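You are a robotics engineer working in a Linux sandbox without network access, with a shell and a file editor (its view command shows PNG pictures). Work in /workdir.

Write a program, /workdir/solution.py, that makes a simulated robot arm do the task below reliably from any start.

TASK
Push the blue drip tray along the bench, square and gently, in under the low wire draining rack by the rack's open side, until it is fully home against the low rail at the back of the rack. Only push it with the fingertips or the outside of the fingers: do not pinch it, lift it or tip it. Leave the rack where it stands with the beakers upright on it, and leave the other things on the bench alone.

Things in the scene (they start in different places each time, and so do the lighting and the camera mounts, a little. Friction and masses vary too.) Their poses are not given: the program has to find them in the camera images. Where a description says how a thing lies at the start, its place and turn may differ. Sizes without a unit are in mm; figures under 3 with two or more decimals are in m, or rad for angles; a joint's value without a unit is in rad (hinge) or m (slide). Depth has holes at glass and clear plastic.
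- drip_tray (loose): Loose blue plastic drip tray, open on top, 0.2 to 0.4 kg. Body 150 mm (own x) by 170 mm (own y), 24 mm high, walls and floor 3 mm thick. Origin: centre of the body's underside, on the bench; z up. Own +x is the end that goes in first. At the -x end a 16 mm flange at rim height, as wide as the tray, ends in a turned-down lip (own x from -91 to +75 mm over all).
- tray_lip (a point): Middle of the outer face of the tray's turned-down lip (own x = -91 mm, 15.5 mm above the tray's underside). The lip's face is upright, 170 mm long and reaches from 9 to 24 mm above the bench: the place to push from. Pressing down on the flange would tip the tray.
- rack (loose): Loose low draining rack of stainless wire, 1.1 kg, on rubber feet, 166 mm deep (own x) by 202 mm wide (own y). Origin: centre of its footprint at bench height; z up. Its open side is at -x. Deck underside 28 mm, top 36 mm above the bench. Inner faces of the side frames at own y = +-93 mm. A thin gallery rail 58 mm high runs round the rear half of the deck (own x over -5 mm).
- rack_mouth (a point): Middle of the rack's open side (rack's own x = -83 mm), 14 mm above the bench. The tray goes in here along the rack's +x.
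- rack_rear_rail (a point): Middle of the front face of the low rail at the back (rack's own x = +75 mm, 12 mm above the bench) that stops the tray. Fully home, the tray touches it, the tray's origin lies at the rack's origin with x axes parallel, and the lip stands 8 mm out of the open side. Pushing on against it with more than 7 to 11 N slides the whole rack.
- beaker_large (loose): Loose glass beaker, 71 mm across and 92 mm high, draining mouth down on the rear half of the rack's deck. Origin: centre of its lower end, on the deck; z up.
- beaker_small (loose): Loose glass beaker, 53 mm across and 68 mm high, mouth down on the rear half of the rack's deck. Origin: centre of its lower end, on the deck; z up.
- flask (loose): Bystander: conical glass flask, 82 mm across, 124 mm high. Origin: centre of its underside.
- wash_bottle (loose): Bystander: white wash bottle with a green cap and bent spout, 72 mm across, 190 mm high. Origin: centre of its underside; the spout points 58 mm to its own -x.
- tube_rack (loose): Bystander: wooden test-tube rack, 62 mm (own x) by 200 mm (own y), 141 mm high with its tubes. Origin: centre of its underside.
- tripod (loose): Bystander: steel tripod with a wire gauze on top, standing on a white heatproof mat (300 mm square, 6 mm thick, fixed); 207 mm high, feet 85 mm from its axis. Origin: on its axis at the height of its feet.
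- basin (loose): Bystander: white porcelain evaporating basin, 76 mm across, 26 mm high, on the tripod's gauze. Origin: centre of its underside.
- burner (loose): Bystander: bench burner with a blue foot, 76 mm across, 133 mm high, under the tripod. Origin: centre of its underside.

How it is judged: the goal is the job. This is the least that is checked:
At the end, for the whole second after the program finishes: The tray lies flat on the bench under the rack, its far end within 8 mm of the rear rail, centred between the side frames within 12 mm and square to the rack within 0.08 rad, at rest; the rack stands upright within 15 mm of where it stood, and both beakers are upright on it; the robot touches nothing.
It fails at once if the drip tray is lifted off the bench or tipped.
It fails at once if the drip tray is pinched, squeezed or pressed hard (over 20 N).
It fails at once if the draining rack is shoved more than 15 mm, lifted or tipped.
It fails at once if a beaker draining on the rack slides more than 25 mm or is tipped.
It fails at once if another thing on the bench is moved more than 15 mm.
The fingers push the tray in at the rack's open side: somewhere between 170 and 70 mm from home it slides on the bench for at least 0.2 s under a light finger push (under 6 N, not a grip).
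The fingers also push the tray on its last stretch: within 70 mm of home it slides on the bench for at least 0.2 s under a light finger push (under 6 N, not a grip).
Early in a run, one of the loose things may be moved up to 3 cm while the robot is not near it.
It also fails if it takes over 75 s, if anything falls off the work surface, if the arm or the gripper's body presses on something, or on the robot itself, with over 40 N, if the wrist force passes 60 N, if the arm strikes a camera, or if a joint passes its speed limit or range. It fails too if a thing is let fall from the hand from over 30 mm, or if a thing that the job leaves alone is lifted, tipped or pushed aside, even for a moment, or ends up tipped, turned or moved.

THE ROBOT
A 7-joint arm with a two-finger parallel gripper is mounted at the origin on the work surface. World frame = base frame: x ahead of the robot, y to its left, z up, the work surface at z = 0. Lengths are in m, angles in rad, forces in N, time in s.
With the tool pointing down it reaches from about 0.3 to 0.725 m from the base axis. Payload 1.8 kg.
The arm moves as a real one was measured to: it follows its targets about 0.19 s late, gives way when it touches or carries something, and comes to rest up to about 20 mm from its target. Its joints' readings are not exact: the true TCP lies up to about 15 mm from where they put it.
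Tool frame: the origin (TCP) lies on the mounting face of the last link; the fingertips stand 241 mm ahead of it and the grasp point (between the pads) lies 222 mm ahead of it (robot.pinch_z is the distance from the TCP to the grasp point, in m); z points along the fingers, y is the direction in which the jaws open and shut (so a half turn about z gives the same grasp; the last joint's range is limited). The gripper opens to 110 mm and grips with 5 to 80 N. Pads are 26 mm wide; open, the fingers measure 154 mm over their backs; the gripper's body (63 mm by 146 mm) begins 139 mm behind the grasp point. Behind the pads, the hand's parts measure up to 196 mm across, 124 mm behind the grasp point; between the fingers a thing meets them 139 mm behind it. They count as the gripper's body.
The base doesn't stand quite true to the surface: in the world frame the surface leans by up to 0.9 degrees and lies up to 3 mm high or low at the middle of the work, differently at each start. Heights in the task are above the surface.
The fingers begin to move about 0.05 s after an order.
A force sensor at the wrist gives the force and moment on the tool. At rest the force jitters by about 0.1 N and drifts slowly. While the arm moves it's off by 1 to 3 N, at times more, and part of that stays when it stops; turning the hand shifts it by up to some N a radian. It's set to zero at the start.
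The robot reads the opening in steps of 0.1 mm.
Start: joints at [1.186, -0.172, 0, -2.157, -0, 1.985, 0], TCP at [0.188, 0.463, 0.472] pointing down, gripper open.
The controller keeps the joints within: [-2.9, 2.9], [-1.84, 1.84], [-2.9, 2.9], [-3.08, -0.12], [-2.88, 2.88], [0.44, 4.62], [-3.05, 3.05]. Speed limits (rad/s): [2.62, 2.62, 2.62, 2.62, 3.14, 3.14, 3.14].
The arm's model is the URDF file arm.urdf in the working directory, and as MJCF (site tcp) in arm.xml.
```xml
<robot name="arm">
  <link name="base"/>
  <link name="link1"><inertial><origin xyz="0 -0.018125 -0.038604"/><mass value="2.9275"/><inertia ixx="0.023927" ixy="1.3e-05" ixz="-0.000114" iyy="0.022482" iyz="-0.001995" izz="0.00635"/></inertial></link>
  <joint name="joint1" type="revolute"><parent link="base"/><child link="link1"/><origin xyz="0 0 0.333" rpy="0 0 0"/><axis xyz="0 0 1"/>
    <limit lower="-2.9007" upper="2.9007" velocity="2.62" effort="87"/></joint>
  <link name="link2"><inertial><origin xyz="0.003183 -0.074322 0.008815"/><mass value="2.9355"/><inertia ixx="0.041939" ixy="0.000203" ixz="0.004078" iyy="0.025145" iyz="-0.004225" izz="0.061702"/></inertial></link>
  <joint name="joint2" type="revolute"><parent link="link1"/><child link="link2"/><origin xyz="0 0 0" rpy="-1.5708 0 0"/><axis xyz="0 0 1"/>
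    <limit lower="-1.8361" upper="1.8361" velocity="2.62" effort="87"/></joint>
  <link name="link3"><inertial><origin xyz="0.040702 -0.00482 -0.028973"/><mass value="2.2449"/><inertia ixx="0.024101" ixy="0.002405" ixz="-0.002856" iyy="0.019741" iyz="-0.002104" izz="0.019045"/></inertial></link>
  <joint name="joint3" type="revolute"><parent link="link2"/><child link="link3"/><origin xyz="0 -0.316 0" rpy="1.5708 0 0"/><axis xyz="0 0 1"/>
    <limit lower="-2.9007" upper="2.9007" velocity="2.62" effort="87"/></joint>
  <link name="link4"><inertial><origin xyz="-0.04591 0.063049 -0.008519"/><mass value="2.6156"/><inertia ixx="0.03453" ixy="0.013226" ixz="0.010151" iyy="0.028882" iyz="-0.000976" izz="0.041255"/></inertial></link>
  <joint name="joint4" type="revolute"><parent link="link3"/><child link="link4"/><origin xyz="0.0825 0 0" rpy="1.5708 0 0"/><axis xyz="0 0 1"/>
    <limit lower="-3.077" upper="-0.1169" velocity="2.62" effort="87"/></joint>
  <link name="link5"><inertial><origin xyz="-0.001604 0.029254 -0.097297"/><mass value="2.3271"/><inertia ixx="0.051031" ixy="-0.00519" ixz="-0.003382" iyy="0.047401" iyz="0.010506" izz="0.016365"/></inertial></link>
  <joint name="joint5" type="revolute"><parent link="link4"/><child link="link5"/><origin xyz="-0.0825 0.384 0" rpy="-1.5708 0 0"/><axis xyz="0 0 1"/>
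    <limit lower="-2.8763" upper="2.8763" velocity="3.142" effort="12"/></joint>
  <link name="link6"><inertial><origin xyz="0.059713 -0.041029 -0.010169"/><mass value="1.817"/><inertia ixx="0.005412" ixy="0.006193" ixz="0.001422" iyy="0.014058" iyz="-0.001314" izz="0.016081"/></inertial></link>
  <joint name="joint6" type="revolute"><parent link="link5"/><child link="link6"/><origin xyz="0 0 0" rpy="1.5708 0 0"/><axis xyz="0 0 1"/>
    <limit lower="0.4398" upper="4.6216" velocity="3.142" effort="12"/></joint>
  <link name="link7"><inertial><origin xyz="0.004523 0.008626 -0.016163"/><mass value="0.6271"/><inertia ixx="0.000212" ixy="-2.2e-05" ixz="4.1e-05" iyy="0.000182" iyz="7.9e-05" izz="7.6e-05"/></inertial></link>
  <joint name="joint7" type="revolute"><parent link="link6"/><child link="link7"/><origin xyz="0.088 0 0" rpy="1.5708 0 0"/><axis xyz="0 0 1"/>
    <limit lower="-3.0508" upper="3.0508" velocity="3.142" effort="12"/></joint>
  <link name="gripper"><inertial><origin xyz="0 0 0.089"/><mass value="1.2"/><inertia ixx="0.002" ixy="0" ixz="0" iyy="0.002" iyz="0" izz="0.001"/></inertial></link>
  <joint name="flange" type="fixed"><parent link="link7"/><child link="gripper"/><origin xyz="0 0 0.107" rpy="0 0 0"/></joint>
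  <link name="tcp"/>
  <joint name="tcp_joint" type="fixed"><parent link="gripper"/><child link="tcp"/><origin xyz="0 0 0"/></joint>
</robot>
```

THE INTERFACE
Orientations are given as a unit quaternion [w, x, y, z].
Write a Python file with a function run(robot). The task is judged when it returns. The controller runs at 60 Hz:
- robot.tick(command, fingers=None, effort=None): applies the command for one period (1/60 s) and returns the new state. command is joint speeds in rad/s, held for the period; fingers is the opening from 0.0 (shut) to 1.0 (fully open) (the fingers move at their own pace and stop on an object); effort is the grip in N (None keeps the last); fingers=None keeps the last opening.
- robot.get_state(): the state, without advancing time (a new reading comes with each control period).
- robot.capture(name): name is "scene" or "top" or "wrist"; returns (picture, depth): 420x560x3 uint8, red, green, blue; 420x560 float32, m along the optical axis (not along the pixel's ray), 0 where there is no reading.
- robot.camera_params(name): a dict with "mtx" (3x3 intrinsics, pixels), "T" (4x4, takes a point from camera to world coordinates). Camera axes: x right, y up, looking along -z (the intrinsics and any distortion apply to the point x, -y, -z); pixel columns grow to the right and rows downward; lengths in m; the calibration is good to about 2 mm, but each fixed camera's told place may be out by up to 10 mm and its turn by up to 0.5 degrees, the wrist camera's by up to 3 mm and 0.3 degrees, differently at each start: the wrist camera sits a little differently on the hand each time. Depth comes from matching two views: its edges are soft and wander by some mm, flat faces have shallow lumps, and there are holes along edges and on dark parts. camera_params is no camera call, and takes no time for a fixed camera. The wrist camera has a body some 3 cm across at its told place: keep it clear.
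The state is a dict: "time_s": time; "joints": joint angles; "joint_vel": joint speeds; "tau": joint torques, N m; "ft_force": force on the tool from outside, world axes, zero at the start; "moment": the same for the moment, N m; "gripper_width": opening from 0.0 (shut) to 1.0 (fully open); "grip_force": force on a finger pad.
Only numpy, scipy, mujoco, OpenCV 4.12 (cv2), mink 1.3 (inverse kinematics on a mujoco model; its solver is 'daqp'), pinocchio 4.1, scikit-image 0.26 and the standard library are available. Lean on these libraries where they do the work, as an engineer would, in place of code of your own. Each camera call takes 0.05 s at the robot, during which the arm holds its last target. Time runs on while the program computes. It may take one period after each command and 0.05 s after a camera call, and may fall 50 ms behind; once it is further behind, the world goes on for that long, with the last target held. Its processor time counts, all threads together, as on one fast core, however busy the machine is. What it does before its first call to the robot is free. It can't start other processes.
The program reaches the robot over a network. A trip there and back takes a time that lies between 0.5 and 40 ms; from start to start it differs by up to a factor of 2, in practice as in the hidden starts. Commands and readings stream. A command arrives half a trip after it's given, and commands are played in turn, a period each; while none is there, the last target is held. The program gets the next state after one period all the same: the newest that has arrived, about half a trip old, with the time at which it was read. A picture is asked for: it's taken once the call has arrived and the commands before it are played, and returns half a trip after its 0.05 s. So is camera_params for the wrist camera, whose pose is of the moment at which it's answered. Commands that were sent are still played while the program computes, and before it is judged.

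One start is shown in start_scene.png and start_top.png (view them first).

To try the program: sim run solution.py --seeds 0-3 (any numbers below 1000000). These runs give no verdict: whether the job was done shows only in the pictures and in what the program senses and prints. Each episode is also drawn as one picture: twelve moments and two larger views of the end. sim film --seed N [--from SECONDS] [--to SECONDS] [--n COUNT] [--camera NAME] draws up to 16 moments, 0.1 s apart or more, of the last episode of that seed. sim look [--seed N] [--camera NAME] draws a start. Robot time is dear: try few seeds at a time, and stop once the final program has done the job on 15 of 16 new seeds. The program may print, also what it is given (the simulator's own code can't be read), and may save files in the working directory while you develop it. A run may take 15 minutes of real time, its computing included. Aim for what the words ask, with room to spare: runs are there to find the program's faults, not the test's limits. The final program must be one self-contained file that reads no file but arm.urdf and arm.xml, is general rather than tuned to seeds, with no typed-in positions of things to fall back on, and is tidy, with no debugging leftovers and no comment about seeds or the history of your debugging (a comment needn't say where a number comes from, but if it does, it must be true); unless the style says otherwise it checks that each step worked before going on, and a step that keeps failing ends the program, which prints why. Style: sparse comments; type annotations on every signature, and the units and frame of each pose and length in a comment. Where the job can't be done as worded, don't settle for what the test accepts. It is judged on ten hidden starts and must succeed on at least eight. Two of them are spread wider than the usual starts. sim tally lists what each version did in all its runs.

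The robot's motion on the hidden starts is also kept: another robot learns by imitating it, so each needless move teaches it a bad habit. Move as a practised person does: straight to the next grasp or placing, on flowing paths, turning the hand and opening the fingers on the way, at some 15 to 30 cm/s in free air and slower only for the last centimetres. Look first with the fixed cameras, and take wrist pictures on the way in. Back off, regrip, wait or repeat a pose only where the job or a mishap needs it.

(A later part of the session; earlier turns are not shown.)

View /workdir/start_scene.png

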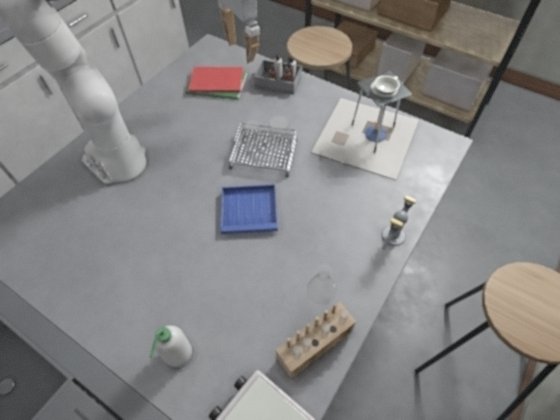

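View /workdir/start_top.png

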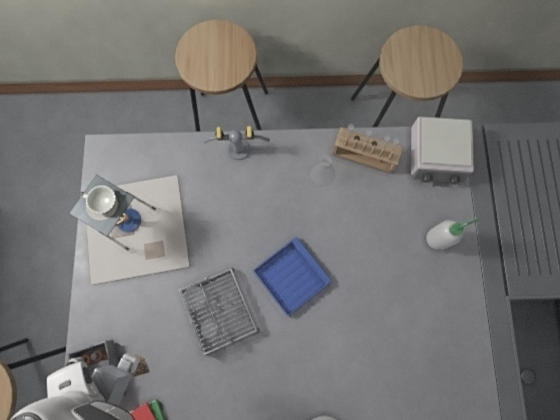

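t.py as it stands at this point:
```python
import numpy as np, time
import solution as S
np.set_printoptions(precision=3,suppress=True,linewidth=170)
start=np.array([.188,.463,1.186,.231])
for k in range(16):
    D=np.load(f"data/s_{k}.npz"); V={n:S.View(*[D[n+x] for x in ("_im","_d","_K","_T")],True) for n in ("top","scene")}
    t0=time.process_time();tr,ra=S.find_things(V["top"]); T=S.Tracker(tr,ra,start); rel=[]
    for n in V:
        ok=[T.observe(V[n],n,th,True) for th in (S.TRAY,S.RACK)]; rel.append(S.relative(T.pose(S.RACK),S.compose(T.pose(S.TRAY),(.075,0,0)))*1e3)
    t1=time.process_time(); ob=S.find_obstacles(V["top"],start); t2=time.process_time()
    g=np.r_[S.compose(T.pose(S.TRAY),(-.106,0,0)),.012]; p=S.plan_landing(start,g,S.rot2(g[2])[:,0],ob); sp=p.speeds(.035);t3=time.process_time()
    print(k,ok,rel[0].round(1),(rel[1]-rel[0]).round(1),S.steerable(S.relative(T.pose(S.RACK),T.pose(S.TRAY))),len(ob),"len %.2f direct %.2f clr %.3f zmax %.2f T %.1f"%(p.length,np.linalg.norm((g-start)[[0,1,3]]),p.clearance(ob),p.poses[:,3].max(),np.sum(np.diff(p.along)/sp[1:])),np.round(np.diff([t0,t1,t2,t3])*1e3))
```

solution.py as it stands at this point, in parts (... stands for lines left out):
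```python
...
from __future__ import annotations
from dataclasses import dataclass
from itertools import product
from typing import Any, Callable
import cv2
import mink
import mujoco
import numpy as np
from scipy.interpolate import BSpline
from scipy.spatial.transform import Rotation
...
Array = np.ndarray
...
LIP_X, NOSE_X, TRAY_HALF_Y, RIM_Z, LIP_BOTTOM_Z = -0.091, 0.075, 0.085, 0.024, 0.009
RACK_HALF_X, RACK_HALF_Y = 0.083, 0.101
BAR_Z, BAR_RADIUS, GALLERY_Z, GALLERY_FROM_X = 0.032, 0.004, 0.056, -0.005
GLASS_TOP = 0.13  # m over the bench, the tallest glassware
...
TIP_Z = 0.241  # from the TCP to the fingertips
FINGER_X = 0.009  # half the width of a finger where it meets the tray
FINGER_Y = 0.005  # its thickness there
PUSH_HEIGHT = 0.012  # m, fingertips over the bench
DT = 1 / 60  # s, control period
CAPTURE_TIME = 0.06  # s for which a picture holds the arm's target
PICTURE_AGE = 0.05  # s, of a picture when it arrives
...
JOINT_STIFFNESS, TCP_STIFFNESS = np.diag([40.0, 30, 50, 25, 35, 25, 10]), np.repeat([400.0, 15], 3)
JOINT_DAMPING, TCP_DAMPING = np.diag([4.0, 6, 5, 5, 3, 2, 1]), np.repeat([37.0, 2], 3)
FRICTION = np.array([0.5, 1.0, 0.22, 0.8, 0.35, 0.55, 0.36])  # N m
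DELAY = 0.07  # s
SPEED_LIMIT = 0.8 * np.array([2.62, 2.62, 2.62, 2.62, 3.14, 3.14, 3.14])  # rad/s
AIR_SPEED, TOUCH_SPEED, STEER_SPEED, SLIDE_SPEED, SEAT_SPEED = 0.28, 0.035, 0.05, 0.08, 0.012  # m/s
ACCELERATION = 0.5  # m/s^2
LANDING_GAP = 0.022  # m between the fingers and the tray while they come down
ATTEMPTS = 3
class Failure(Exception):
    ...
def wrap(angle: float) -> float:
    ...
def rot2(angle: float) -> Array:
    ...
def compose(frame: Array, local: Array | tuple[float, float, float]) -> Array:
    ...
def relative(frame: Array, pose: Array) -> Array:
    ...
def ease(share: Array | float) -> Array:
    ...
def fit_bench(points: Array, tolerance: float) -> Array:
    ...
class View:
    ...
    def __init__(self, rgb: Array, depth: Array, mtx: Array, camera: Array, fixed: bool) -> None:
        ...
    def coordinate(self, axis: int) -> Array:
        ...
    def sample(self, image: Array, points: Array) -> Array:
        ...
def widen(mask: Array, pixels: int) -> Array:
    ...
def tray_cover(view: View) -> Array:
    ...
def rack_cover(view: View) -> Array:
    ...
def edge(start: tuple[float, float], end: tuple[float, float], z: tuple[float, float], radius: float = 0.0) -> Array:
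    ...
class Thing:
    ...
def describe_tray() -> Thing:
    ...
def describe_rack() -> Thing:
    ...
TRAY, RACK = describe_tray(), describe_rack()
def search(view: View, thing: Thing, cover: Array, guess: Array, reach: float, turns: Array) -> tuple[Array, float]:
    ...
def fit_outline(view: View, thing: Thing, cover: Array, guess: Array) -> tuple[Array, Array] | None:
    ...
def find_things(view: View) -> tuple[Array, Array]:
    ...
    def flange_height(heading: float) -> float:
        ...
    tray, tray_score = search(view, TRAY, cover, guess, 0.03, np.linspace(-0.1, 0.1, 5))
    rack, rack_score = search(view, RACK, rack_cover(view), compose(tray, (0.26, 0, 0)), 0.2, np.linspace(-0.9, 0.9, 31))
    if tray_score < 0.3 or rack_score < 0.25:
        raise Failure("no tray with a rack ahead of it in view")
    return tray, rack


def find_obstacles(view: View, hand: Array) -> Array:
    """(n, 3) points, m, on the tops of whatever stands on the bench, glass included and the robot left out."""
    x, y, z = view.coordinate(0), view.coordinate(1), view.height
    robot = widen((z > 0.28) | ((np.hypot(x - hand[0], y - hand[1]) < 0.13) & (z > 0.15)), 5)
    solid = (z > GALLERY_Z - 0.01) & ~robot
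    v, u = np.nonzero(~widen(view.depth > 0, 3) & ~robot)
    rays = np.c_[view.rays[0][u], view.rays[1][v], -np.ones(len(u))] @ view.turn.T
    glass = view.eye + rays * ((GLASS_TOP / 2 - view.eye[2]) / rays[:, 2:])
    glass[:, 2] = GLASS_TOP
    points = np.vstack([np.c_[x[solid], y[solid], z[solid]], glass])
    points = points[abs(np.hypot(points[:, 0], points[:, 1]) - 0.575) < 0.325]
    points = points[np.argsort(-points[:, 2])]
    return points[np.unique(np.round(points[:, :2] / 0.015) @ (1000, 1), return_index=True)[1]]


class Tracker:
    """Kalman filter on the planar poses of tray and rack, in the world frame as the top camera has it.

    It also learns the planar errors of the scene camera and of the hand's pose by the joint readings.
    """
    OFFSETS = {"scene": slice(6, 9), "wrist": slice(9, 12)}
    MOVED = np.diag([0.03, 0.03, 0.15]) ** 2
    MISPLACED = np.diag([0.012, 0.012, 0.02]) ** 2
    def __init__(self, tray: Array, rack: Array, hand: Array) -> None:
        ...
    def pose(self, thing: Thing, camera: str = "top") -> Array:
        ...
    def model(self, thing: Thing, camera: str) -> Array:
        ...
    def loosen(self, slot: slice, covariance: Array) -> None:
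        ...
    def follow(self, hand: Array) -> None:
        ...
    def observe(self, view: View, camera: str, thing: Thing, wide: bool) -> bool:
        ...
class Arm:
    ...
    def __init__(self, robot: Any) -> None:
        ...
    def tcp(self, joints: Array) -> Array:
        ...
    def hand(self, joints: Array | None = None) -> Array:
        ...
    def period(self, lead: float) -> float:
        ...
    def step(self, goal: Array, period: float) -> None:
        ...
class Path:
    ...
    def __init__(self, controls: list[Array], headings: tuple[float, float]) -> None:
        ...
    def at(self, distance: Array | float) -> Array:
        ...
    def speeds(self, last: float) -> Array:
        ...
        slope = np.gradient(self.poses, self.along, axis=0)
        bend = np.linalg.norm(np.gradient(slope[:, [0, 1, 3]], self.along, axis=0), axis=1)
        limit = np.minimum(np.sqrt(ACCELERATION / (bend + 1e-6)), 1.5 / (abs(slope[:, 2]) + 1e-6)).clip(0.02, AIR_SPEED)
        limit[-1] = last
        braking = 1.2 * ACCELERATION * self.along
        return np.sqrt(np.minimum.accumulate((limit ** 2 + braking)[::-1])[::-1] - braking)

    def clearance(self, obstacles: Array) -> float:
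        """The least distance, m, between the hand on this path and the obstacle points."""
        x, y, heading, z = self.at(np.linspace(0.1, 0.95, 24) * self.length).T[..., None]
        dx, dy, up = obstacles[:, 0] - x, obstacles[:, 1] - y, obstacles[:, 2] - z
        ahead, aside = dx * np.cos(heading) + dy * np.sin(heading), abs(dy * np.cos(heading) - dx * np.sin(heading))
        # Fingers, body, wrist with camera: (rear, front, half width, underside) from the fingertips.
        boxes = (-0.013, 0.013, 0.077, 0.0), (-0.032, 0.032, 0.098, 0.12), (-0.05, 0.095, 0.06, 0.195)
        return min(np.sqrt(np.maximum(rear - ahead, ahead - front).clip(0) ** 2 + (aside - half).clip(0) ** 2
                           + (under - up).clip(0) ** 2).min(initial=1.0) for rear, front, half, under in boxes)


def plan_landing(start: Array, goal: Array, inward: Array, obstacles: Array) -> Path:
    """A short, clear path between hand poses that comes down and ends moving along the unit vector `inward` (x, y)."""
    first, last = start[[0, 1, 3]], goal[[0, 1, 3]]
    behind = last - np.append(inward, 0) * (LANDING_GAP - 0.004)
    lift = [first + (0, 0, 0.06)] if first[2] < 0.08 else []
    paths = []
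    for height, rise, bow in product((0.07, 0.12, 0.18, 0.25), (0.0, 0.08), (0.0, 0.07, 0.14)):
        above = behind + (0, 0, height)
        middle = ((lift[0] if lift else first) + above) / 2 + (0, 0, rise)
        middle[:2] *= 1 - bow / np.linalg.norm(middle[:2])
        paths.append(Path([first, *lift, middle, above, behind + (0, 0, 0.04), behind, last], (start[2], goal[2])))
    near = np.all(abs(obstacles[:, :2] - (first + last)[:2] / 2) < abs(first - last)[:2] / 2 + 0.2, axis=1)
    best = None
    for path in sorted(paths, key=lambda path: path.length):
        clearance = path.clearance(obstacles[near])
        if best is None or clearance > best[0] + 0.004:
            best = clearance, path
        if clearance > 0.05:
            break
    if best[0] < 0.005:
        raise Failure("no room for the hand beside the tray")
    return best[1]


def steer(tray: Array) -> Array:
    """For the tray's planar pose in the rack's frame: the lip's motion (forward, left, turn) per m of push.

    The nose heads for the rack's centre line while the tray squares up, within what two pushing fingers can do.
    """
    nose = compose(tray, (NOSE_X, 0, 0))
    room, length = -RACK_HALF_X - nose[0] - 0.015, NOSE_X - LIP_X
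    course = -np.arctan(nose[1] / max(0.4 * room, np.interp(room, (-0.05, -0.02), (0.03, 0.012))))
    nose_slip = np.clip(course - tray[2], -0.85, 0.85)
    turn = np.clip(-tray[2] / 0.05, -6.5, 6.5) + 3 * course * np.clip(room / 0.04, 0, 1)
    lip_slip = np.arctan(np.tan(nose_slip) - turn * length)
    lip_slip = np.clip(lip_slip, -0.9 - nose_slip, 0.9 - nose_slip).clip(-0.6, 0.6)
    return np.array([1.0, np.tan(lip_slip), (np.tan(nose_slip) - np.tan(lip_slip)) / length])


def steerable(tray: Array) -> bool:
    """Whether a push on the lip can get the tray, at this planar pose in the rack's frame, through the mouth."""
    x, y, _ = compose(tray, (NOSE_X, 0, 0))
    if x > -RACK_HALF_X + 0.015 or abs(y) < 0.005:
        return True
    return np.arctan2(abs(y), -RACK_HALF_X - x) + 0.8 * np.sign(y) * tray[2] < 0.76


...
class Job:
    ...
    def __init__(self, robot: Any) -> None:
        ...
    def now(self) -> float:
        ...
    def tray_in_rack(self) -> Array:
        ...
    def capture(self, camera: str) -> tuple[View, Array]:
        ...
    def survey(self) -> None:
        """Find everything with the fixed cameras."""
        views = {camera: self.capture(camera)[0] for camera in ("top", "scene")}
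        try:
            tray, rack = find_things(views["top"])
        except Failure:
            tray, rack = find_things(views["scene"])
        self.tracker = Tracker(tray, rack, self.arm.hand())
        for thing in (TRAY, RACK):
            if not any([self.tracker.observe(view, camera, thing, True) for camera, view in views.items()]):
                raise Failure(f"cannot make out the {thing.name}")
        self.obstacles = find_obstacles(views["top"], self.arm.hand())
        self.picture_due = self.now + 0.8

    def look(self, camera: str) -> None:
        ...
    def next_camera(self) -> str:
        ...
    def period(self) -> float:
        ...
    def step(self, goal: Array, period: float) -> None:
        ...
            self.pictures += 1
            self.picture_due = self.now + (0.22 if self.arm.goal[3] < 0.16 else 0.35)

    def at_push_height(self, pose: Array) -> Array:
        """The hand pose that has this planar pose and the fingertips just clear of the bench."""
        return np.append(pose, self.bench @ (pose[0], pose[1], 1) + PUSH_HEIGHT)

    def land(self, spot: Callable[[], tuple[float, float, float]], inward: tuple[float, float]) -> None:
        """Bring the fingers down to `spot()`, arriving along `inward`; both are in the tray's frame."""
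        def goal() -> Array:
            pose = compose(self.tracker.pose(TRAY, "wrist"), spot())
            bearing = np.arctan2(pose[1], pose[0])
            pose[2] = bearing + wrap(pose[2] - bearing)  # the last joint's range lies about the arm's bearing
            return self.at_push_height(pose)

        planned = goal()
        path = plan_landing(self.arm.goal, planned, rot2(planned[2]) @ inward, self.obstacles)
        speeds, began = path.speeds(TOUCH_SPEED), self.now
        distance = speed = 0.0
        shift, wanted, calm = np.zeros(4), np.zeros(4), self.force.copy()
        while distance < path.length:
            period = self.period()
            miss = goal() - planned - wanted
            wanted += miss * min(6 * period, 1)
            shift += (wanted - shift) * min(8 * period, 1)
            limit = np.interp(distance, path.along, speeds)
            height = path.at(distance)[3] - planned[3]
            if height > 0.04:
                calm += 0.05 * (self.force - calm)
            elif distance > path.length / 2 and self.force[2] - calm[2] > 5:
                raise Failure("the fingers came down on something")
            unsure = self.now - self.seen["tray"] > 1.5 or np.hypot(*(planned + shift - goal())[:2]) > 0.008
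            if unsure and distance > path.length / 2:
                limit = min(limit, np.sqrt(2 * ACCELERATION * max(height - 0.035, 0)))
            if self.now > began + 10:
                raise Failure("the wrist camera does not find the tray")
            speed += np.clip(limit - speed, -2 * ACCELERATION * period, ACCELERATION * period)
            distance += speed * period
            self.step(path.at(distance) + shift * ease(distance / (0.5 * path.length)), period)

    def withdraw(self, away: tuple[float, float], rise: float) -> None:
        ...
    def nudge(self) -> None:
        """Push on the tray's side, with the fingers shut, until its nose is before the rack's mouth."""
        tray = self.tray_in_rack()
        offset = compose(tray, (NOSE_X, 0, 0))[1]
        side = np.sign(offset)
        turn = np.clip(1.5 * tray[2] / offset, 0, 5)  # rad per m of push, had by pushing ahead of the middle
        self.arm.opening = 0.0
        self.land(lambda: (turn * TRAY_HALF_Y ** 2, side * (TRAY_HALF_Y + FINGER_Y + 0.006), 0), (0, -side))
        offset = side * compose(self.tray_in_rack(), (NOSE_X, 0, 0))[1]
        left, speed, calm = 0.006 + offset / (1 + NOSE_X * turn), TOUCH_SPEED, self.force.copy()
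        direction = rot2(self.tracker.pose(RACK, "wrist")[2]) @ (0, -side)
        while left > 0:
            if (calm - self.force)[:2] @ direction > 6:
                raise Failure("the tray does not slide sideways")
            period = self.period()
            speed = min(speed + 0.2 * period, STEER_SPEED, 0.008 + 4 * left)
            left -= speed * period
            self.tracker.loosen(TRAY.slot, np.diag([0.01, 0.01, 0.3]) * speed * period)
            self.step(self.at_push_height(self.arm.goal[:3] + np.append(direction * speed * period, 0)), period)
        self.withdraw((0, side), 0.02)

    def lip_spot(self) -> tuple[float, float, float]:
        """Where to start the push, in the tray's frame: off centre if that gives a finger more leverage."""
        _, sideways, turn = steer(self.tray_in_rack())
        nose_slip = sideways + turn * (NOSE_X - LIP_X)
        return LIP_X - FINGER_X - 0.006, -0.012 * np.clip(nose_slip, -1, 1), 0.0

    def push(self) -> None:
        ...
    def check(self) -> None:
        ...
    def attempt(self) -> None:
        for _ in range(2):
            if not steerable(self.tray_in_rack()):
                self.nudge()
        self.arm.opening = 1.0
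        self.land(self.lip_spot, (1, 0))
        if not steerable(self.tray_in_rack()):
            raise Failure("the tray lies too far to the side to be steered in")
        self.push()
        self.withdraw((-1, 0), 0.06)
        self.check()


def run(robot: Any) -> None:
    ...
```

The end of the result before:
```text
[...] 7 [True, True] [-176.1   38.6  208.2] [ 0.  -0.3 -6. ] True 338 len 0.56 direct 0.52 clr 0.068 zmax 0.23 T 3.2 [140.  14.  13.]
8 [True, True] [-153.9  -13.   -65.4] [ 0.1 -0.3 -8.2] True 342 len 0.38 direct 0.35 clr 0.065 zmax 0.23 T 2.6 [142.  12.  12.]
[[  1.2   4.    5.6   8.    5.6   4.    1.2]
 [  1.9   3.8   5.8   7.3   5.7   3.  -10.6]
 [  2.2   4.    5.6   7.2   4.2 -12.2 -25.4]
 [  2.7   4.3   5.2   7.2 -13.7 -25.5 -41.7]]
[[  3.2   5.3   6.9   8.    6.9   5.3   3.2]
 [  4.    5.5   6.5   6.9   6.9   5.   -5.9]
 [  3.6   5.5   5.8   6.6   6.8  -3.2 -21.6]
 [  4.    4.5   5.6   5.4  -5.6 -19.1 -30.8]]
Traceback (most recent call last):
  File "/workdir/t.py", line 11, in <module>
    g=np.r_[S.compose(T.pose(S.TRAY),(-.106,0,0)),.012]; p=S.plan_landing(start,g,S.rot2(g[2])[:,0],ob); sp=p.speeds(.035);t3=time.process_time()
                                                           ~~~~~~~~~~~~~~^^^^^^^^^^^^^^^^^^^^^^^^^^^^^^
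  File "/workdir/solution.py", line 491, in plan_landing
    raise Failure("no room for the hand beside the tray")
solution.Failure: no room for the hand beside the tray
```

```bash
cd /workdir; wc -l solution.py; cat > t3.py <<'E'
import numpy as np, cv2
import solution as S
start=np.array([.188,.463,1.186,.231]); tiles=[]
for k in (9,10,11,6):
    D=np.load(f"data/s_{k}.npz"); V={n:S.View(*[D[n+x] for x in ("_im","_d","_K","_T")],True) for n in ("top","scene")}
    tr,ra=S.find_things(V["top"]); ob=S.find_obstacles(V["top"],start)
    x,y=np.meshgrid(np.arange(.1,.9,.001),np.arange(-.4,.6,.001)); im=np.nan_to_num(V["top"].sample(D["top_im"][...,::-1].astype(np.float32),np.dstack([x,y,x*0]))).astype(np.uint8)
    P=lambda p:(int((p[0]-.1)*1e3),int((p[1]+.4)*1e3))
    for p in ob: cv2.circle(im,P(p),3,cv2.applyColorMap(np.uint8([[p[2]/.28*255]]),cv2.COLORMAP_TURBO)[0,0].tolist(),-1)
    g=S.compose(tr,(-.124,0,0))
    for a,b in((.013,.077),(.032,.098)): cv2.polylines(im,[np.array([P(S.compose(g,(i*a,j*b,0))) for i,j in((1,1),(1,-1),(-1,-1),(-1,1))])],True,(0,0,255))
    tiles.append(im)
cv2.imwrite("m.png",cv2.resize(np.hstack(tiles),None,fx=.6,fy=.6,interpolation=cv2.INTER_AREA))
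E
python t3.py
```

View /workdir/m.png

```text
751 solution.py
```

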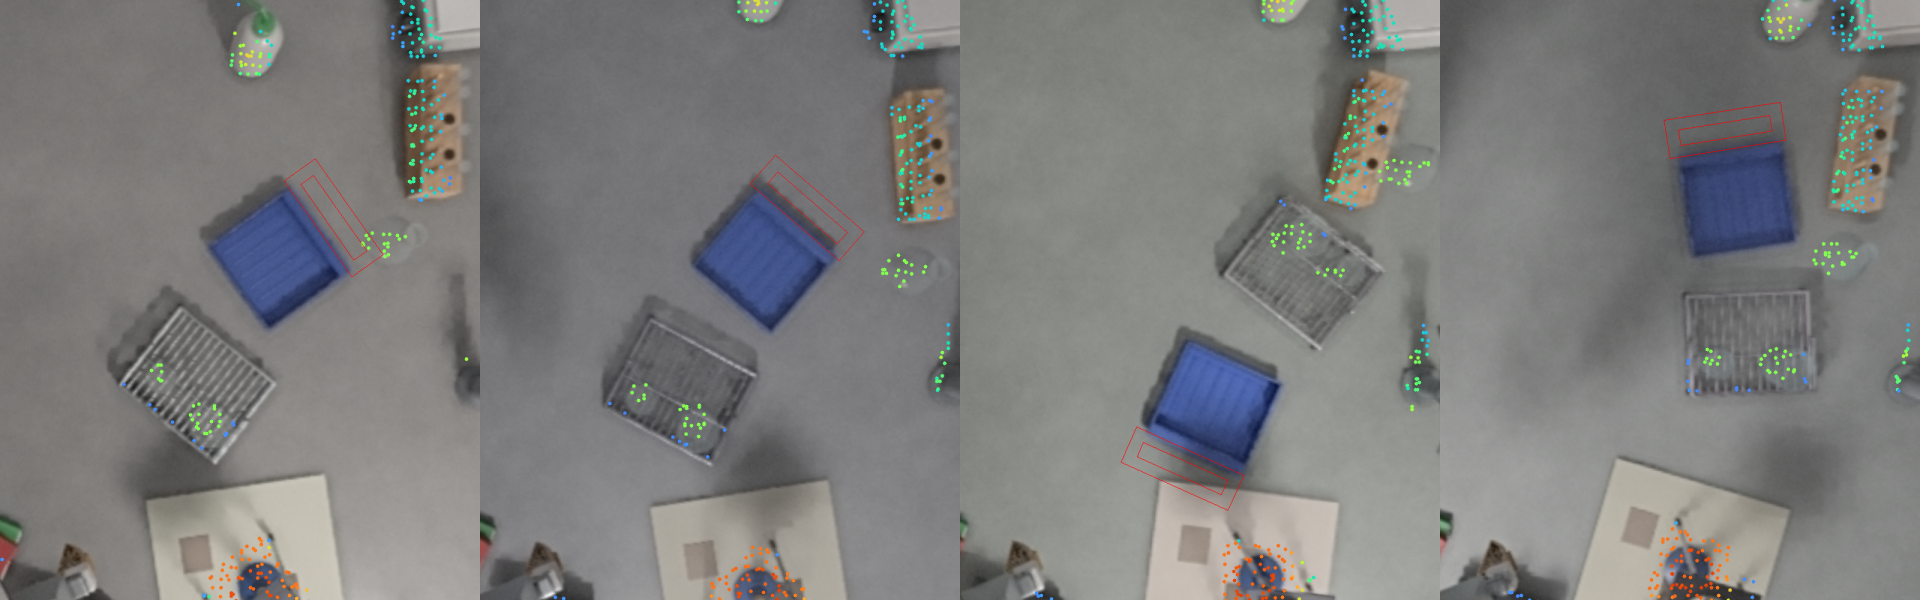

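```bash
cd /workdir; cat > ed.py <<'E'
import re
s=open("solution.py").read()
def rep(a,b):
    global s
    assert s.count(a)==1,(s.count(a),a); s=s.replace(a,b)
def between(a,b,new):
    global s
    i=s.index(a); j=s.index(b,i); s=s[:i]+new+s[j:]
E
cat > e1.py <<'E'
exec(open("ed.py").read())
between("def find_obstacles","class Tracker",'''def find_obstacles(top: View, side: View, side_offset: Array, hand: Array) -> Array:
    """(n, 3) points, m, on the tops of whatever stands on the bench, with the robot left out.

    Glass is where both cameras look into a hole in the depth; `side_offset` (x, y), m, takes top to side.
    """
    x, y, z = top.coordinate(0), top.coordinate(1), top.height
    robot = widen((z > 0.28) | ((np.hypot(x - hand[0], y - hand[1]) < 0.13) & (z > 0.15)), 5)
    solid = (z > GALLERY_Z - 0.01) & ~robot
    v, u = np.nonzero(widen(~widen(top.depth > 0, 2), 2) & ~robot)
    rays = np.c_[top.rays[0][u], top.rays[1][v], -np.ones(len(u))][::1 + len(u) // 4000] @ top.turn.T
    glass = top.eye + rays * ((np.linspace(0.01, GLASS_TOP, 7)[:, None, None] - top.eye[2]) / rays[:, 2:])
    if len(rays):
        glass = glass[~(side.sample(side.height, glass + np.append(side_offset, 0)) < glass[..., 2])]
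    points = np.vstack([np.c_[x[solid], y[solid], z[solid]], glass.reshape(-1, 3)])
    points = points[abs(np.hypot(points[:, 0], points[:, 1]) - 0.575) < 0.325]
    points = points[np.argsort(-points[:, 2])]
    return points[np.unique(np.round(points[:, :2] / 0.012) @ (1000, 1), return_index=True)[1]]


''')
between("    def clearance(self","def plan_landing",'''
def clearance(hands: Array, opening: float, obstacles: Array) -> float:
    """The least distance, m, between the obstacle points and the hand at any of the (n, 4) hand poses."""
    x, y, heading, z = hands.T[..., None]
    dx, dy, up = obstacles[:, 0] - x, obstacles[:, 1] - y, obstacles[:, 2] - z
    ahead, aside = dx * np.cos(heading) + dy * np.sin(heading), abs(dy * np.cos(heading) - dx * np.sin(heading))
    jaw = 0.055 * opening
    # Tapering fingers, body, wrist with camera: (rear, front, half width, underside), m from the fingertips.
    boxes = ((-0.011, 0.011, jaw + 0.011, 0.0), (-0.013, 0.013, jaw + 0.022, 0.05),
             (-0.032, 0.032, max(jaw + 0.043, 0.073), 0.125), (-0.05, 0.095, 0.06, 0.195))
    return min(np.sqrt(np.maximum(rear - ahead, ahead - front).clip(0) ** 2 + (aside - half).clip(0) ** 2
                       + (under - up).clip(0) ** 2).min(initial=1.0) for rear, front, half, under in boxes)


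''')
rep("inward: Array, obstacles: Array) -> Path","inward: Array, opening: float, obstacles: Array) -> Path")
between("    best = None\n","def steer(",'''    best = -np.inf, paths[0]
    for path in sorted(paths, key=lambda path: path.length):
        # The last stretch, which all paths share, needs less room than the flight before it.
        hands = path.at(np.linspace(0.1, 1, 20) * (path.length - 0.05))
        room = min(clearance(hands[:-4], opening, obstacles[near]) - 0.025, clearance(hands[-4:], opening, obstacles[near]))
        if room > best[0] + 0.004:
            best = room, path
        if room > 0.025:
            break
    if best[0] < 0.003:
        raise Failure("no clear way to the tray")
    return best[1]


''')
rep("def steerable(tray: Array) -> bool:","def steerable(tray: Array, limit: float = 0.76) -> bool:")
rep("tray[2] < 0.76","tray[2] < limit")
rep('''        self.obstacles = find_obstacles(views["top"], self.arm.hand())
''','''        side_offset = (self.tracker.pose(TRAY, "scene") - self.tracker.pose(TRAY))[:2]
        self.obstacles = find_obstacles(views["top"], views["scene"], side_offset, self.arm.hand())
''')
between("    def land(self","        speeds, began",'''    def room_at(self, spot: Array, opening: float) -> float:
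        """The hand's clearance, m, with the fingers down at this planar pose in the tray's frame."""
        hand = np.append(compose(self.tracker.pose(TRAY), spot), PUSH_HEIGHT)
        return clearance(hand[None], opening, self.obstacles)

    def land(self, spot: Array, inward: tuple[float, float], useful: Callable[[], bool]) -> None:
        """Bring the fingers down to the planar pose `spot`, arriving along `inward`; both are in the tray's frame."""
        def goal() -> Array:
            pose = compose(self.tracker.pose(TRAY, "wrist"), spot)
            bearing = np.arctan2(pose[1], pose[0])
            pose[2] = bearing + wrap(pose[2] - bearing)  # the last joint's range lies about the arm's bearing
            return self.at_push_height(pose)

        planned, above = goal(), spot - np.append(inward, 0) * (LANDING_GAP - 0.004)
        path = plan_landing(self.arm.goal, planned, rot2(planned[2]) @ inward, self.arm.opening, self.obstacles)
''')
rep('''            if self.now > began + 10:
''','''            if not useful() or self.room_at(above, self.arm.opening) < 0.003:
                limit = 0.0
                if speed <= 0:
                    raise Failure("the tray no longer lies as planned for")
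            if self.now > began + 10:
''')
rep("self.land(lambda: (turn * TRAY_HALF_Y ** 2, side * (TRAY_HALF_Y + FINGER_Y + 0.006), 0), (0, -side))",
"self.land(np.array([turn * TRAY_HALF_Y ** 2, side * (TRAY_HALF_Y + FINGER_Y + 0.006), 0]), (0, -side), lambda: True)")
between("    def lip_spot","    def push(",'''    def land_at_lip(self) -> None:
        """Land off centre if that gives a finger more leverage, or as the things nearby demand."""
        _, sideways, turn = steer(self.tray_in_rack())
        leverage = -0.012 * np.clip(sideways + turn * (NOSE_X - LIP_X), -1, 1)
        self.arm.opening, shift = max(product((1.0, 0.75), (leverage, 0.0, 0.016, -0.016)), key=lambda way: min(
            0.02, self.room_at(np.array([LIP_X - FINGER_X - LANDING_GAP, way[1], 0]), way[0])))
        self.land(np.array([LIP_X - FINGER_X - 0.006, shift, 0]), (1, 0), lambda: steerable(self.tray_in_rack(), 0.82))

''')
between("        self.arm.opening = 1.0\n        self.land(self.lip","        self.push()","        self.land_at_lip()\n")
open("solution.py","w").write(s)
E
python e1.py; sed -i 's/S.find_obstacles(V\["top"\],start)/S.find_obstacles(V["top"],V["scene"],(T.pose(S.TRAY,"scene")-T.pose(S.TRAY))[:2],start)/; s/\[:,0\],ob)/[:,0],1.,ob)/; s/p.clearance(ob)/S.clearance(p.poses[20::8],1.,ob)/' t.py; OMP_NUM_THREADS=1 python t.py
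```

```text
0 [True, True] [-161.8   35.1  138.8] [-0.3  0.8  6.1] True 582 len 0.78 direct 0.70 clr 0.051 zmax 0.23 T 3.3 [99. 19. 10.]
1 [True, True] [-172.5   -7.4  -67.4] [-0.5 -1.   1.2] True 635 len 0.58 direct 0.54 clr 0.068 zmax 0.23 T 3.2 [98. 12.  8.]
2 [True, True] [-170.7   -4.9 -292.8] [ 1.2 -0.8  9.2] True 555 len 0.79 direct 0.72 clr 0.069 zmax 0.23 T 3.4 [96. 13.  9.]
3 [True, True] [-183.2  -15.7 -228.6] [ 0.7 -1.9  2. ] True 593 len 0.59 direct 0.55 clr 0.081 zmax 0.23 T 3.3 [96. 12.  8.]
4 [True, True] [-163.5  -25.4 -187.3] [ -1.7   0.8 -10.7] True 590 len 0.34 direct 0.31 clr 0.090 zmax 0.23 T 2.5 [101.  16.   9.]
5 [True, True] [-184.4  -28.3 -295.1] [-0.3 -0.   0.9] True 626 len 0.48 direct 0.44 clr 0.068 zmax 0.23 T 3.0 [99. 13.  8.]
6 [True, True] [-154.6   -3.2 -109.6] [0.5 1.4 2.9] True 618 len 0.83 direct 0.77 clr 0.090 zmax 0.23 T 3.6 [97. 13.  9.]
7 [True, True] [-176.1   38.6  208.2] [ 0.  -0.3 -6. ] True 617 len 0.56 direct 0.52 clr 0.072 zmax 0.23 T 3.2 [102.  12.   8.]
8 [True, True] [-153.9  -13.   -65.4] [ 0.1 -0.3 -8.2] True 568 len 0.38 direct 0.35 clr 0.067 zmax 0.23 T 2.6 [98. 12.  9.]
9 [True, True] [-163.5   44.8  259.3] [-0.7  0.1  3.9] True 547 len 0.84 direct 0.70 clr 0.000 zmax 0.23 T 3.5 [102.  13.  27.]
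10 [True, True] [-172.4   -3.   211. ] [ 0.1 -0.3  7.2] True 621 len 0.78 direct 0.71 clr 0.051 zmax 0.23 T 3.3 [100.  13.  12.]
11 [True, True] [-179.7    5.7 -232.6] [ -0.6   0.4 -10.5] True 599 len 0.40 direct 0.38 clr 0.053 zmax 0.23 T 2.5 [96. 12.  8.]
12 [True, True] [-175.1  -32.3 -264.2] [-0.5 -1.1  9.3] True 593 len 0.35 direct 0.33 clr 0.138 zmax 0.23 T 2.2 [95. 13.  7.]
13 [True, True] [-186.3    2.6 -320.2] [-0.4 -0.8  0.2] True 578 len 0.52 direct 0.49 clr 0.083 zmax 0.23 T 3.1 [94. 12.  7.]
14 [True, True] [-161.4   16.   130.3] [-1.  -0.9  0.3] True 601 len 0.60 direct 0.57 clr 0.095 zmax 0.23 T 3.1 [98. 13.  8.]
15 [True, True] [-167.   -23.1 -117.1] [ 0.5 -1.2 13.9] True 532 len 0.71 direct 0.63 clr 0.084 zmax 0.23 T 3.1 [100.  12.  11.]
```

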